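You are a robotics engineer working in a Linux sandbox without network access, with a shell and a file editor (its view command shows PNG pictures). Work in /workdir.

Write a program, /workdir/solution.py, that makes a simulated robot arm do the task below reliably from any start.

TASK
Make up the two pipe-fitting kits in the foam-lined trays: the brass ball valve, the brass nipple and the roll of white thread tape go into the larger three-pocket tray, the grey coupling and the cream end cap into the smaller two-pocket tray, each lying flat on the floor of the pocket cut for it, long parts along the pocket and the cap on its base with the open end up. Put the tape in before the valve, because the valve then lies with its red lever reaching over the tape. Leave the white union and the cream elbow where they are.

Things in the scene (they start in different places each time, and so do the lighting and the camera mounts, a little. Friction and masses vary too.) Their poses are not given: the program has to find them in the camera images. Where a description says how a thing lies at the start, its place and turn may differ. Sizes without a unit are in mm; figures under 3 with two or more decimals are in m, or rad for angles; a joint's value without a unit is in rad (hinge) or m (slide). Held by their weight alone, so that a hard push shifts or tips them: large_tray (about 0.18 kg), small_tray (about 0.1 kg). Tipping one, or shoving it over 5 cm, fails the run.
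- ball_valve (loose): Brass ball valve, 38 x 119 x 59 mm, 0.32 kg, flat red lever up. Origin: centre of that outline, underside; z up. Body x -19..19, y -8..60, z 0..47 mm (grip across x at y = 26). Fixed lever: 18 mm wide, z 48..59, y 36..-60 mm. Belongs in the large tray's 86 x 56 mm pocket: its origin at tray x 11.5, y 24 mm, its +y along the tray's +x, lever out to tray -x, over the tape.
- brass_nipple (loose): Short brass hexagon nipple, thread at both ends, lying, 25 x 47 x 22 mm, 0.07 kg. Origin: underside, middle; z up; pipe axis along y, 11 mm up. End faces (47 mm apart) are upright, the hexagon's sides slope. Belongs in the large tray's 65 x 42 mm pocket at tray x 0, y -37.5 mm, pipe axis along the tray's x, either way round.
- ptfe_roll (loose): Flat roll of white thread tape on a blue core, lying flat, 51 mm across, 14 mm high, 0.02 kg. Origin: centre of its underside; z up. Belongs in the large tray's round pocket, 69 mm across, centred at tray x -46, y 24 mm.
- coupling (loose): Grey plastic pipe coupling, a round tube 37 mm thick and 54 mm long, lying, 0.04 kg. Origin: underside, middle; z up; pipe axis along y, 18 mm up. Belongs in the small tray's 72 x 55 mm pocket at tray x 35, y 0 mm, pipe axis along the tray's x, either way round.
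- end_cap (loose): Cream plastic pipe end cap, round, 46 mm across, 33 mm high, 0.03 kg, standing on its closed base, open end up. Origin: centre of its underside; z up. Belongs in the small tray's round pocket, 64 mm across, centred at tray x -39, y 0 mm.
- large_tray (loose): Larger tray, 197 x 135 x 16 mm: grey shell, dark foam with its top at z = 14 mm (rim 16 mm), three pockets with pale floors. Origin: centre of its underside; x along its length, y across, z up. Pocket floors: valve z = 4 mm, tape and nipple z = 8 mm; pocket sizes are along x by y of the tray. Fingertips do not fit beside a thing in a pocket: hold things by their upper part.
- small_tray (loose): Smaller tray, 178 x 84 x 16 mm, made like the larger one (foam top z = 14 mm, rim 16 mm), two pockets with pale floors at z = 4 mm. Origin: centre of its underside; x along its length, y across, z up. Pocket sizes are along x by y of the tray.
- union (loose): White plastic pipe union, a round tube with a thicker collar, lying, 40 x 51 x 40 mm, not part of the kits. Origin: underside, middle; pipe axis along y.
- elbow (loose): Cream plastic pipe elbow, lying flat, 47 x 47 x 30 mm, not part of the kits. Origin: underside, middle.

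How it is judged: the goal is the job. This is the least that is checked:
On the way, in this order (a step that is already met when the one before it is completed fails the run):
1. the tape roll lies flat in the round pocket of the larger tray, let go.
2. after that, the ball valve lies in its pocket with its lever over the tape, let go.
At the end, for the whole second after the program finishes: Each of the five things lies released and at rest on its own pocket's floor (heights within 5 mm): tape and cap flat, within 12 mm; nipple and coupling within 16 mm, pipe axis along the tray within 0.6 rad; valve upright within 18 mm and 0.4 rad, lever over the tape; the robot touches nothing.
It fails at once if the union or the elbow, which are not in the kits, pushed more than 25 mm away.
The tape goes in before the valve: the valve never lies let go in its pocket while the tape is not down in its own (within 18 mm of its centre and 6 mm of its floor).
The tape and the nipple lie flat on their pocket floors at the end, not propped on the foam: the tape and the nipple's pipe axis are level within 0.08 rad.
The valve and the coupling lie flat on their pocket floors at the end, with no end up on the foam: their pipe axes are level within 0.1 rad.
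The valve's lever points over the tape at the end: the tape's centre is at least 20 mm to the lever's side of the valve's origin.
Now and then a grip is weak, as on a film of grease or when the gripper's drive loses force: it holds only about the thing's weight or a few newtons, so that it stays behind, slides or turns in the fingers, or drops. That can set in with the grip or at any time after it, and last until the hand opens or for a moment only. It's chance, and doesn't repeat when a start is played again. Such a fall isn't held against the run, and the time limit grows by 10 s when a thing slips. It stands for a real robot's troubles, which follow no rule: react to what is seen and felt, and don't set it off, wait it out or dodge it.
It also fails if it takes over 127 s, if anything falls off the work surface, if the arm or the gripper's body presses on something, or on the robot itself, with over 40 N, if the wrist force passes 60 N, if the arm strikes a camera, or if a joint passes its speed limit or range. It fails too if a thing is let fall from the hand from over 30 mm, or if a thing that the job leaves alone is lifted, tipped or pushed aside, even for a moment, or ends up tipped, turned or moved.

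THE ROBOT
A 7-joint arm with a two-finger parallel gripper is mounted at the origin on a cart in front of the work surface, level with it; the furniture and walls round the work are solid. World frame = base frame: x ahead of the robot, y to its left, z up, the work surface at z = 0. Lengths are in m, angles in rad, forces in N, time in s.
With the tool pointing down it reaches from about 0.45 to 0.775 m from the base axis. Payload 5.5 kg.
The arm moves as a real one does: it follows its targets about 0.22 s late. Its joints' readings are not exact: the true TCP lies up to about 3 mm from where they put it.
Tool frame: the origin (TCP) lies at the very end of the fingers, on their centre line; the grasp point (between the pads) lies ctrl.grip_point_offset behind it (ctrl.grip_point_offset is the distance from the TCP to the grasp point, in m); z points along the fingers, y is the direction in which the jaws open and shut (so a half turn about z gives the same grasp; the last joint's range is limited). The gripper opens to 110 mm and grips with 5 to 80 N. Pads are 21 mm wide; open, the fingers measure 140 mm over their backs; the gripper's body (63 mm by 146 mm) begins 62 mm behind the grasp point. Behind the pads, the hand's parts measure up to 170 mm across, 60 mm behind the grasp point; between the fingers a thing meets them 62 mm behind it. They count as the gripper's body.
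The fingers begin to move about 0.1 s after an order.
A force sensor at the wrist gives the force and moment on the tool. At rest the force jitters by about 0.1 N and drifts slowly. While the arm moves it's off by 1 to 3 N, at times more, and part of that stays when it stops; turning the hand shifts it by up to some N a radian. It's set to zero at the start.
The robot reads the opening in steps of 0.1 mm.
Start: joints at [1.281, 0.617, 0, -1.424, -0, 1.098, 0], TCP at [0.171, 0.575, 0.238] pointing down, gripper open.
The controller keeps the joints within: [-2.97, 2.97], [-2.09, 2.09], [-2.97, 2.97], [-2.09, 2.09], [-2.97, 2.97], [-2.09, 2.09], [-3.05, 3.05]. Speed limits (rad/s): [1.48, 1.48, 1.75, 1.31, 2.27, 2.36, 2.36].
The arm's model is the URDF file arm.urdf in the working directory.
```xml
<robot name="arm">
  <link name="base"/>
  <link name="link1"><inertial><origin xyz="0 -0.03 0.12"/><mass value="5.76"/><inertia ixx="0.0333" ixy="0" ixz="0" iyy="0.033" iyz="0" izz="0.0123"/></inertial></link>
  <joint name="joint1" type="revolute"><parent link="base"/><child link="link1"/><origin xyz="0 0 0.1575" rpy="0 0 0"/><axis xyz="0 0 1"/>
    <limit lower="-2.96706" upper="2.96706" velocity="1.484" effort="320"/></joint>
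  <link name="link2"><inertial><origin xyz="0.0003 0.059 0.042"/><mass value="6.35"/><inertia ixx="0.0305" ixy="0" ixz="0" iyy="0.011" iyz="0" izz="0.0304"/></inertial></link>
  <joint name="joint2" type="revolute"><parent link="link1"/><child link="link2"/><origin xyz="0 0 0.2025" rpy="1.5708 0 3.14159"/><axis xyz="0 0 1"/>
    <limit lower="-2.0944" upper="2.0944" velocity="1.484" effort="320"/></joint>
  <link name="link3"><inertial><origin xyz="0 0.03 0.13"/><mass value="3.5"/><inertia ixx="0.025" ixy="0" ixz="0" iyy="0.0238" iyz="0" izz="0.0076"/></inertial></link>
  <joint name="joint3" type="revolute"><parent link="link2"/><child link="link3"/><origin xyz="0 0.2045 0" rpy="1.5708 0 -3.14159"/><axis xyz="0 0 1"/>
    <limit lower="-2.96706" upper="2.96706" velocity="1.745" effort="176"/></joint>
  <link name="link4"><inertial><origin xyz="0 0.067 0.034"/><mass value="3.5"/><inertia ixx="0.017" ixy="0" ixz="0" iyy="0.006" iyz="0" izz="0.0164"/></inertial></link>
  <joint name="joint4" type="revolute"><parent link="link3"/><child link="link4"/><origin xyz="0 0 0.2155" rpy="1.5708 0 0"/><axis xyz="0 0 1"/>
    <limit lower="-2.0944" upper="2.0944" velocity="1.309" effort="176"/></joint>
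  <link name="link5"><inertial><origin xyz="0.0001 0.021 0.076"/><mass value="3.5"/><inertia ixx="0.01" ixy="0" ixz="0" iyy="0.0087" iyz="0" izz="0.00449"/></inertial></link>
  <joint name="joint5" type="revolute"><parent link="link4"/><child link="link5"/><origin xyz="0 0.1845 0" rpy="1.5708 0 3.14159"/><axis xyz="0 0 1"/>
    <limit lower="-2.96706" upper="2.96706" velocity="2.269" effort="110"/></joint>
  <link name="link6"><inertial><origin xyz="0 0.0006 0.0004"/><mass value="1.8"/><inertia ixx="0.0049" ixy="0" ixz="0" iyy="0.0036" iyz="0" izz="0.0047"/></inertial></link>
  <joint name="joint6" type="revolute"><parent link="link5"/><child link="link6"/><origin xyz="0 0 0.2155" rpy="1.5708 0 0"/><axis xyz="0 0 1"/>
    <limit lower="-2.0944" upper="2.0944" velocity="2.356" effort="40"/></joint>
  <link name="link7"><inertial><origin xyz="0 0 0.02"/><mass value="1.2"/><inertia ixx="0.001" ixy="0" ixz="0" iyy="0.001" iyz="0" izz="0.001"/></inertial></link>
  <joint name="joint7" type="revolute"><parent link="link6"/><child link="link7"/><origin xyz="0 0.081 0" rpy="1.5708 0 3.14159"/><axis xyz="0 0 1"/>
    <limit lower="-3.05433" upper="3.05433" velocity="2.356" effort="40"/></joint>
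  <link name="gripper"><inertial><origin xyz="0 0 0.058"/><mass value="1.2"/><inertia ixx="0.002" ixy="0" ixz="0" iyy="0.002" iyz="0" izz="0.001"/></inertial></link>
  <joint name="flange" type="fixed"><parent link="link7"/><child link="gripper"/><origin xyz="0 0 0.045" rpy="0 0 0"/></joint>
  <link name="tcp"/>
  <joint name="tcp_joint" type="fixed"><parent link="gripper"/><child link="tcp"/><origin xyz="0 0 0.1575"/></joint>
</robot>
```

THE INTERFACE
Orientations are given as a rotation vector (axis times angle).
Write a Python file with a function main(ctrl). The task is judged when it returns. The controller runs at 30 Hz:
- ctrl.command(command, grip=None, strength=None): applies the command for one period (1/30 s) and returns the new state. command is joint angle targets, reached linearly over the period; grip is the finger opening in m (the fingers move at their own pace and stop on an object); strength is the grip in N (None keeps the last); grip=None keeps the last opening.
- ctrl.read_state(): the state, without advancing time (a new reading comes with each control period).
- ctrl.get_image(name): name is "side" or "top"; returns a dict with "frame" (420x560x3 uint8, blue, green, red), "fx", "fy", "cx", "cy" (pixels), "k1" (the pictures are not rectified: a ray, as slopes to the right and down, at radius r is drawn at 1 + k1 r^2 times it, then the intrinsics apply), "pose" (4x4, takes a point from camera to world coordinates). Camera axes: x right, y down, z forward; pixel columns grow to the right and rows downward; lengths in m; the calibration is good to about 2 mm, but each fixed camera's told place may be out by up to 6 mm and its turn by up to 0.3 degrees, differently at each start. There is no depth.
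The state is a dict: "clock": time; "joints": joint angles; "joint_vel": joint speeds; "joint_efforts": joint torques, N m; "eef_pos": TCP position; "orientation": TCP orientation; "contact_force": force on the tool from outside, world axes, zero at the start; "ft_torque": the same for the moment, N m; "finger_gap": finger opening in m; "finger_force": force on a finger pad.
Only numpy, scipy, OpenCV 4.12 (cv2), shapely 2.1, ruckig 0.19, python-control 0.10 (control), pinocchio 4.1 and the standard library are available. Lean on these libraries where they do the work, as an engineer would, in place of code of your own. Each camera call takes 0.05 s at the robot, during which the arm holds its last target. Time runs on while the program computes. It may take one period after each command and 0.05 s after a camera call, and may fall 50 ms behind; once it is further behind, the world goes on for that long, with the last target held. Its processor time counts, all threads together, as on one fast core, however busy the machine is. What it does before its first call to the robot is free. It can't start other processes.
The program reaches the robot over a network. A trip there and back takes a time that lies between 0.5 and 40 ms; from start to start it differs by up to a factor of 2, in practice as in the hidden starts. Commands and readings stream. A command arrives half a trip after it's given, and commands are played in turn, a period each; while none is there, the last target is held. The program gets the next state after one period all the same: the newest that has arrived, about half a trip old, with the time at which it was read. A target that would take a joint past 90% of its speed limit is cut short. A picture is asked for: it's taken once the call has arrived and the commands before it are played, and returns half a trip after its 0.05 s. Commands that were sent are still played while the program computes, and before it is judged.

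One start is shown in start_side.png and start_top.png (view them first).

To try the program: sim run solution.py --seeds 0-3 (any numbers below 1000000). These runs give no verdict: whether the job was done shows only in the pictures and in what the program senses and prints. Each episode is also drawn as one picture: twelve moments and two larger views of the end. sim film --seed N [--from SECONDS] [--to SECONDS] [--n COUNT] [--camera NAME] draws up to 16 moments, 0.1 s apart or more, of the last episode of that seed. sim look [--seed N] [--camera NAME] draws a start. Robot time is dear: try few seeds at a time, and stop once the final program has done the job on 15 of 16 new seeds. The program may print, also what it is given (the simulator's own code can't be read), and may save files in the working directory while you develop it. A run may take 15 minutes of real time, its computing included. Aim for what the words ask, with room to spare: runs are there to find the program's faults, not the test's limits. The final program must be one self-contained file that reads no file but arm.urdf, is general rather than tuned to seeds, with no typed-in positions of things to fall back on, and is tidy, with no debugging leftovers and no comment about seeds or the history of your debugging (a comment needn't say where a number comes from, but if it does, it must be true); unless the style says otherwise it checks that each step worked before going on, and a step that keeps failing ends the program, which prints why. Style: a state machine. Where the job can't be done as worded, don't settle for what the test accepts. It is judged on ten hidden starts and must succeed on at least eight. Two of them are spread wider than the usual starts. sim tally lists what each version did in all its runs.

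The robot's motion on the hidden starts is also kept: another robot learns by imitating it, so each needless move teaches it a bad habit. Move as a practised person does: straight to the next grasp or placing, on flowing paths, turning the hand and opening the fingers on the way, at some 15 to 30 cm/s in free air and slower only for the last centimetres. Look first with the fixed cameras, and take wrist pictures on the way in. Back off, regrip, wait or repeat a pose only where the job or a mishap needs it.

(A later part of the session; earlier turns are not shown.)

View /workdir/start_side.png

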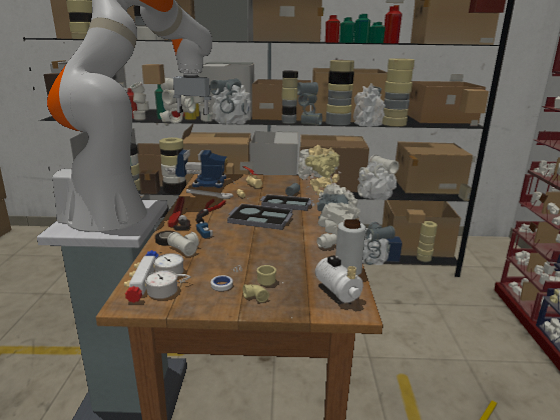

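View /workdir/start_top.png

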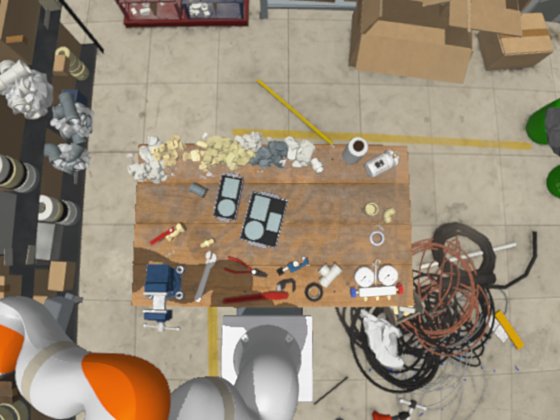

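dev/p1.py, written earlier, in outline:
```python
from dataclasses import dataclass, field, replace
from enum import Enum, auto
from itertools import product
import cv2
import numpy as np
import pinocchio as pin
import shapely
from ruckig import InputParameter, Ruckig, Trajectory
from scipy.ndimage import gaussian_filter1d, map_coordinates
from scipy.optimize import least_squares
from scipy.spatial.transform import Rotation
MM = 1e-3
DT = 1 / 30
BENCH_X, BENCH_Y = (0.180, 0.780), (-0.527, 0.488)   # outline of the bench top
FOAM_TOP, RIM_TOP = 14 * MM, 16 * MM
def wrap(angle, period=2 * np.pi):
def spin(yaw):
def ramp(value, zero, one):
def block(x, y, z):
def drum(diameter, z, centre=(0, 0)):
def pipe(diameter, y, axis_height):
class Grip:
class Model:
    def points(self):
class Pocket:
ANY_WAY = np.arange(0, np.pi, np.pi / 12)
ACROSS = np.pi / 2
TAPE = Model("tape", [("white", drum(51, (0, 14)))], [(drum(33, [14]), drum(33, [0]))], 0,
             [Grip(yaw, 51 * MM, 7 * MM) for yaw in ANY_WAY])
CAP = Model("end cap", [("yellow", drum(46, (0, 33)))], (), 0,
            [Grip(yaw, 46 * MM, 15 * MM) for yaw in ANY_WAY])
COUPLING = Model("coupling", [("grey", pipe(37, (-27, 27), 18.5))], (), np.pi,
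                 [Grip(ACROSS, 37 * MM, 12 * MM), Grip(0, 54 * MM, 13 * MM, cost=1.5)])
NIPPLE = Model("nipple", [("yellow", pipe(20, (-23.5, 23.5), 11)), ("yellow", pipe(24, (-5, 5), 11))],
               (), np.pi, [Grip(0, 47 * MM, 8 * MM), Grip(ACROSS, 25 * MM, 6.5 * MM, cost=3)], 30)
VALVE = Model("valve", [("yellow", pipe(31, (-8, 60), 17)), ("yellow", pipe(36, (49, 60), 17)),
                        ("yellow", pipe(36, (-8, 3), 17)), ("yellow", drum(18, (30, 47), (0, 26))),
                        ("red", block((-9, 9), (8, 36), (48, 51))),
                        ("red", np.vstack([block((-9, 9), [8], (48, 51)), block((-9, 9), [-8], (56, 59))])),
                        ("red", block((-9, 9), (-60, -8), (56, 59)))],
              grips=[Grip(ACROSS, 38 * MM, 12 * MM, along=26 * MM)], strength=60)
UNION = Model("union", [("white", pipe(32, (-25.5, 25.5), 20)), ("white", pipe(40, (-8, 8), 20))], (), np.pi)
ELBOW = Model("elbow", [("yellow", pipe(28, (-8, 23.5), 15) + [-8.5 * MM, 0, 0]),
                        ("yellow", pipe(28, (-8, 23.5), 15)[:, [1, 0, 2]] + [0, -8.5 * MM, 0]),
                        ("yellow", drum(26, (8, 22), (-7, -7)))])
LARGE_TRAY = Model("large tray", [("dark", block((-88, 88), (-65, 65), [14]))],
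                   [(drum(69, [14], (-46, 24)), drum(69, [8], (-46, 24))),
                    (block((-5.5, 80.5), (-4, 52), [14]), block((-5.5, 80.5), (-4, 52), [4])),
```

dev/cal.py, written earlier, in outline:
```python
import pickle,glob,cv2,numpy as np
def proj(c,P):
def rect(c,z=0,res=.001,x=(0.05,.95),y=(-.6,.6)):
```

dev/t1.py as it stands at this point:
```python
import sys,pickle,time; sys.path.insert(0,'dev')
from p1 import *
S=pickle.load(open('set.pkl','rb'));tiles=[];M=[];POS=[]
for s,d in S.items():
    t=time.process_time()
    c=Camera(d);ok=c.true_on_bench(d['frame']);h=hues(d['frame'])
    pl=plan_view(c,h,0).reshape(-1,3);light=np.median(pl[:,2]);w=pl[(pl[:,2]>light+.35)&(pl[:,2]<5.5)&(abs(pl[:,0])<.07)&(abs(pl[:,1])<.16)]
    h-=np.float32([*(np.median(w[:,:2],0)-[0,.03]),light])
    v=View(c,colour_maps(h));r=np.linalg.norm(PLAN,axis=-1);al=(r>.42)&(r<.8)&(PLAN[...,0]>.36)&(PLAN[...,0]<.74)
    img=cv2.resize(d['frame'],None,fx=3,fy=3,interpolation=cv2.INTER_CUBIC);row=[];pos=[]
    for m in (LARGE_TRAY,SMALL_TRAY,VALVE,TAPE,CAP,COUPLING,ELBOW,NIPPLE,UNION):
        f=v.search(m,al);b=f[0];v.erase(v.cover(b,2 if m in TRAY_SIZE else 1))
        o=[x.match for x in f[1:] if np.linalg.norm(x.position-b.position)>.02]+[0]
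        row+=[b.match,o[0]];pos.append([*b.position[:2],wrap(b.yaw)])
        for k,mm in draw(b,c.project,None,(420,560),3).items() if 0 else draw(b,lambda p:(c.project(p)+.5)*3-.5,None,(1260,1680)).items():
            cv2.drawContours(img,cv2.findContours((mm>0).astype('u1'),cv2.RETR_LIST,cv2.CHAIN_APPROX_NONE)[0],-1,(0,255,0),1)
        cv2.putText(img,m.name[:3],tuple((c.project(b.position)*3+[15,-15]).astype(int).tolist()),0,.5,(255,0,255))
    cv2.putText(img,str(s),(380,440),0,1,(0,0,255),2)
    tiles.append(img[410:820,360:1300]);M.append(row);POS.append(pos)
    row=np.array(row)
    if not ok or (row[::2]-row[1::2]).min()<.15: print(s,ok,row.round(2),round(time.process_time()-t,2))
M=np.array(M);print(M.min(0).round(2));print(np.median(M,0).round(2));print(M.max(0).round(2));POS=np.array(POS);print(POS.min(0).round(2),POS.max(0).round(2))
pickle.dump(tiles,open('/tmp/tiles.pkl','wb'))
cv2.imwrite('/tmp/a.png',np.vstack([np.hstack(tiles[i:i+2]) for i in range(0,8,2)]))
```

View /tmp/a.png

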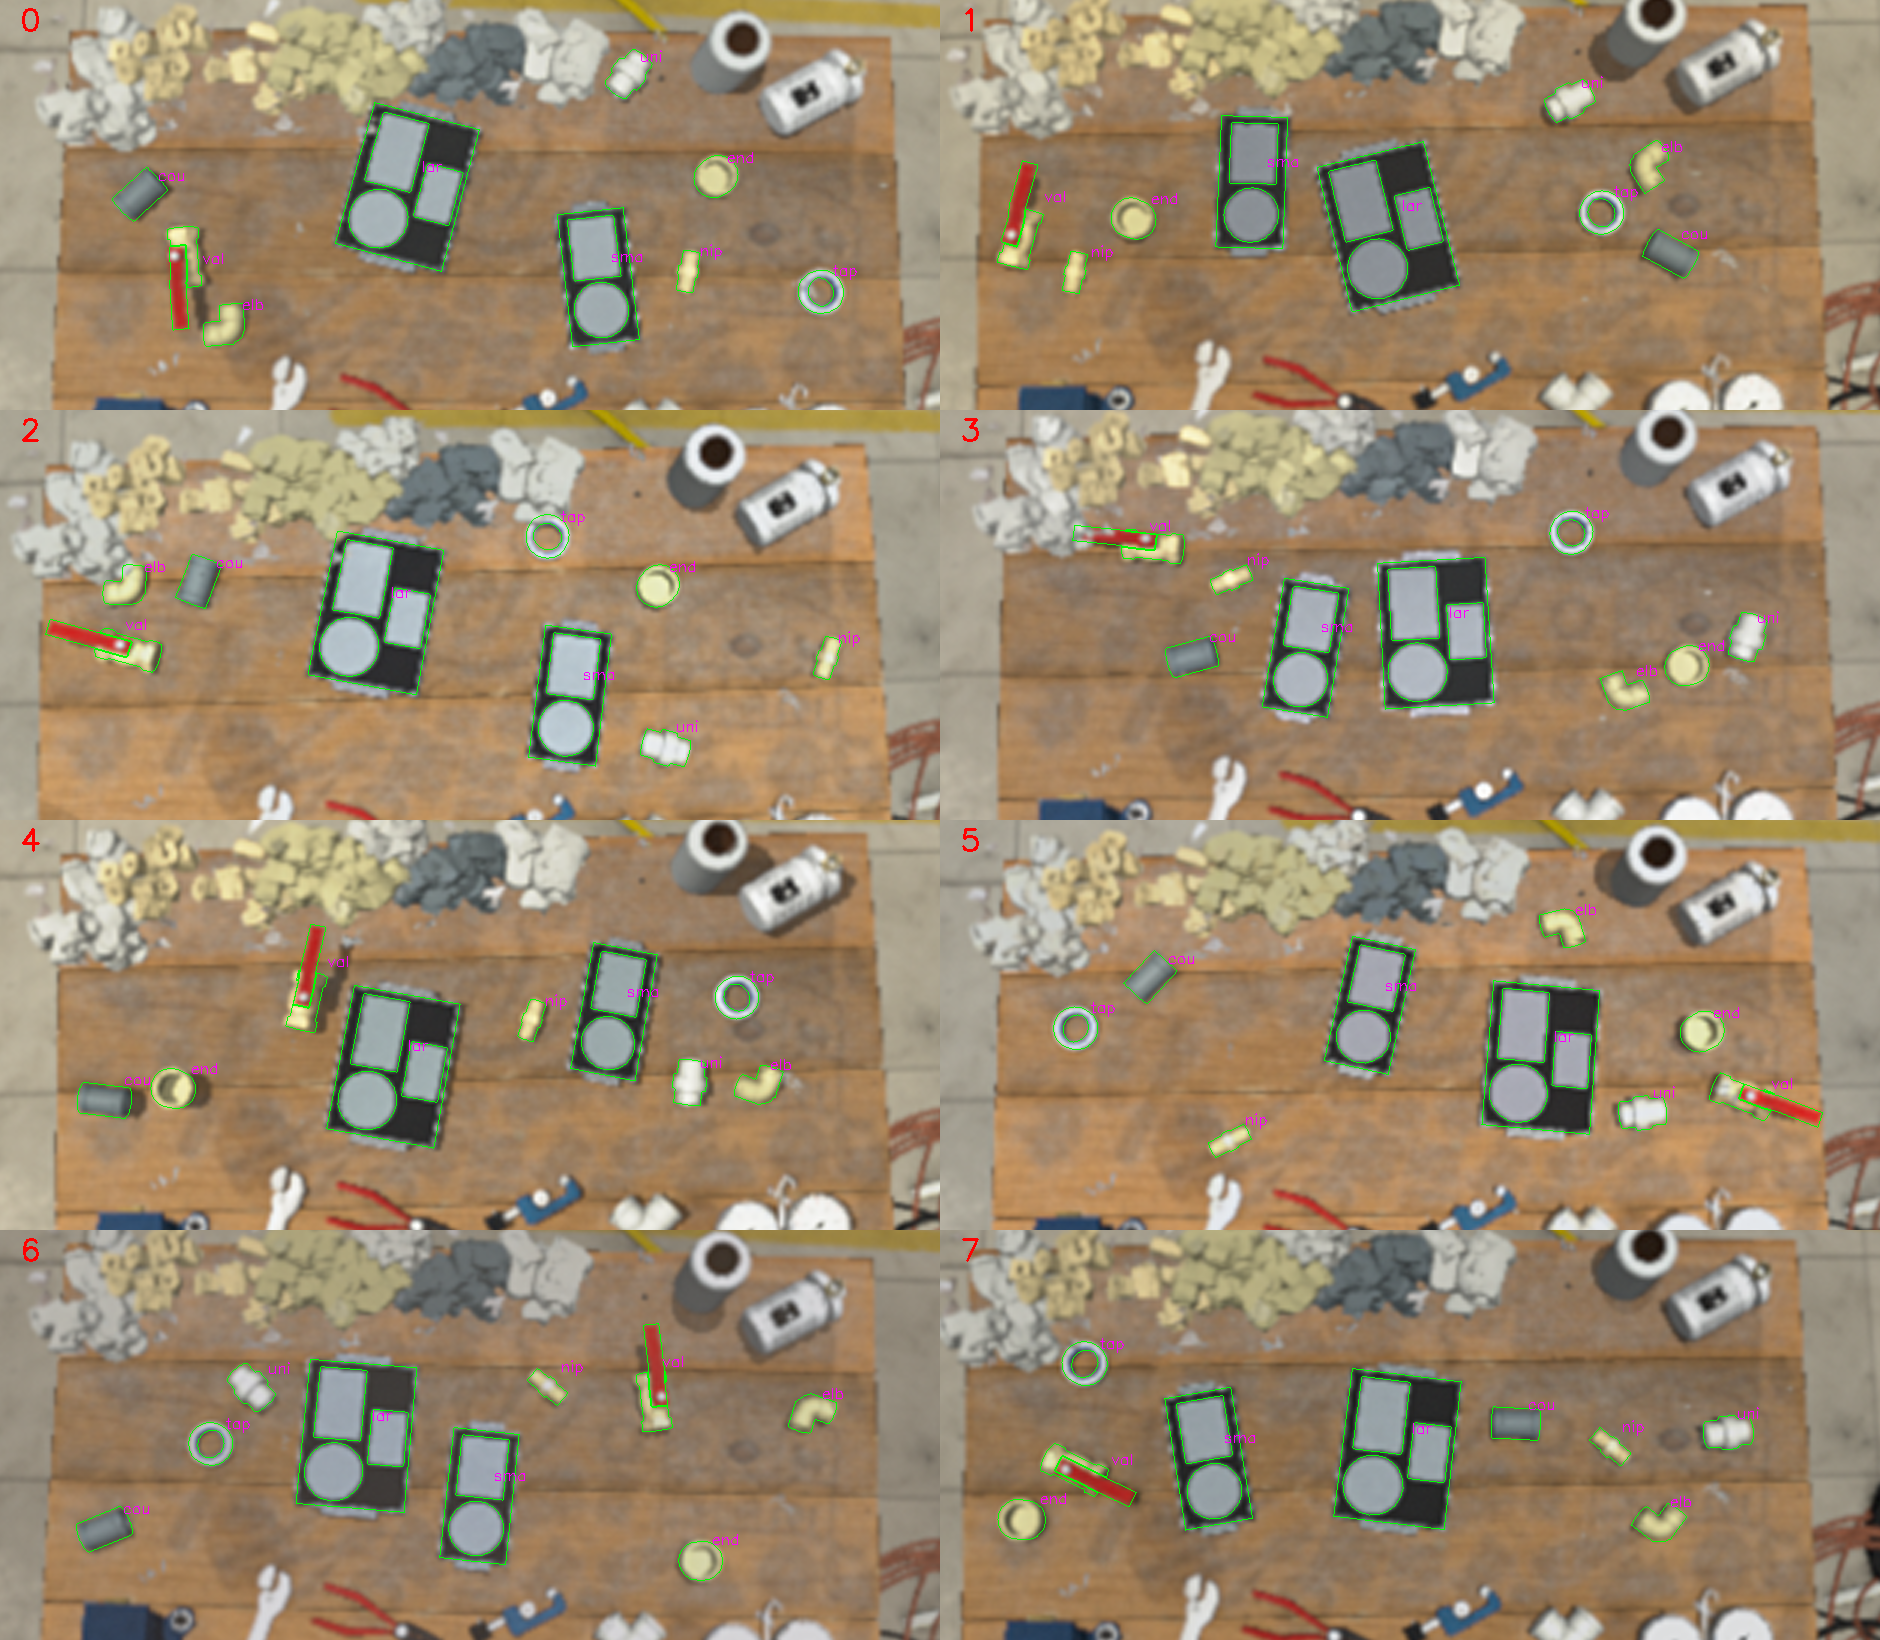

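```bash
cd /workdir; cat > dev/t2.py <<'E'
import sys,pickle,time; sys.path.insert(0,'dev')
from p1 import *
np.set_printoptions(precision=1,suppress=True,linewidth=220)
S=pickle.load(open('set.pkl','rb'))
from cal import rect
A=np.mean([rect(S[s],0,.001).astype('f4') for s in range(9)],0)
for nm,p0,p1,n in (('near',(.18,-.52),(.18,.48),(-1,0)),('far',(.78,-.52),(.78,.48),(1,0)),('left',(.19,.488),(.77,.488),(0,1)),('right',(.19,-.527),(.77,-.527),(0,-1))):
    R=[]
    for s in range(9):
        c=Camera(S[s]);f=S[s]['frame'].astype(float)
        o=np.arange(-20,20.1,.5)*MM;P=np.linspace(p0,p1,30)[:,None]+o[:,None]*np.array(n);uv=c.project(np.dstack([P,P[...,0]*0]))
        v=map_coordinates(f[...,2]-f[...,1],uv.T[::-1],order=1).T;R.append(o[gaussian_filter1d(v,5,order=1).argmin(1)]*1e3)
    R=np.array(R);R-=np.median(R,1,keepdims=True)-np.median(R,1).mean();print(nm,np.median(R,0))
t=pickle.load(open('/tmp/tiles.pkl','rb'));t=[t[i] for i in (50,54,67,77,78,71,60,36,10,52)]
cv2.imwrite('/tmp/a.png',np.vstack([np.hstack(t[i:i+2]) for i in range(0,10,2)]))
E
python3 dev/t2.py; sed 's/in S.items():/in list(S.items())[:8]:/; s#/tmp/#/tmp/x#' dev/t1.py > dev/t1p.py; python3 -m cProfile -s tottime dev/t1p.py | grep -A16 tottime
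```

View /tmp/a.png

```text
near [ -1.06  -1.06  -1.56   0.44   0.19  -0.31   0.19  -0.81   0.19  -1.31  -1.81  -2.06   0.44  -0.81   0.19  -0.56  -0.56  -0.31 -16.56 -13.56  -2.81  -2.56  -2.31  -3.31  -4.06  -3.31   7.94  -2.56
  -1.81  -2.06]
far [ -2.36  -2.86  -2.11  -1.86  -1.86  10.64   1.64  -1.36 -13.86  -1.36  -0.36  -4.36 -13.11 -13.11 -15.61  -1.36  -2.36 -18.36  -9.86   2.64   3.64  -6.36 -11.86  -0.86  -0.86   4.64  13.64 -11.36
  -2.86   0.14]
left [-0.28  0.22  0.22  0.22 -0.28  0.22 -0.28 -0.28  0.72  0.72  0.72  0.72  0.22 -0.28  0.72 -0.28  0.22 -0.28  0.22 -0.28  0.22  0.22  0.22 -2.28 10.22 -6.78 -1.28  0.72  3.22  1.22]
right [ 1.86  1.61  1.86  0.86  1.11  0.86  0.86 -0.64  0.86  3.86 10.86 -0.14  0.86  0.86  0.61  0.36  0.36  0.86  0.61  0.36  0.36  0.36 -0.14  0.86  1.36  1.11  1.36  1.36  1.11  0.86]
   ncalls  tottime  percall  cumtime  percall filename:lineno(function)
     1264   24.404    0.019   24.404    0.019 {filter2D}
    12431    3.717    0.000    3.717    0.000 {resize}
    36025    0.967    0.000    1.292    0.000 p1.py:161(project)
    44174    0.649    0.000    0.649    0.000 {method 'reduce' of 'numpy.ufunc' objects}
    90746    0.553    0.000    0.553    0.000 {method 'astype' of 'numpy.ndarray' objects}
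    39658    0.342    0.000    0.659    0.000 p1.py:136(to_world)
       72    0.341    0.005   30.575    0.425 p1.py:299(search)
     7245    0.340    0.000    0.340    0.000 {intersectConvexConvex}
    11071    0.289    0.000    7.488    0.001 p1.py:232(draw)
    39442    0.262    0.000    2.086    0.000 p1.py:234(hull)
    39658    0.198    0.000    0.307    0.000 p1.py:33(spin)
    10999    0.192    0.000    0.192    0.000 {GaussianBlur}
    32197    0.191    0.000    0.617    0.000 p1.py:238(fill)
     1457    0.186    0.000    0.237    0.000 _linalg.py:2442(lstsq)
    32197    0.182    0.000    0.182    0.000 {fillConvexPoly}
    39442    0.176    0.000    0.176    0.000 {convexHull}
```

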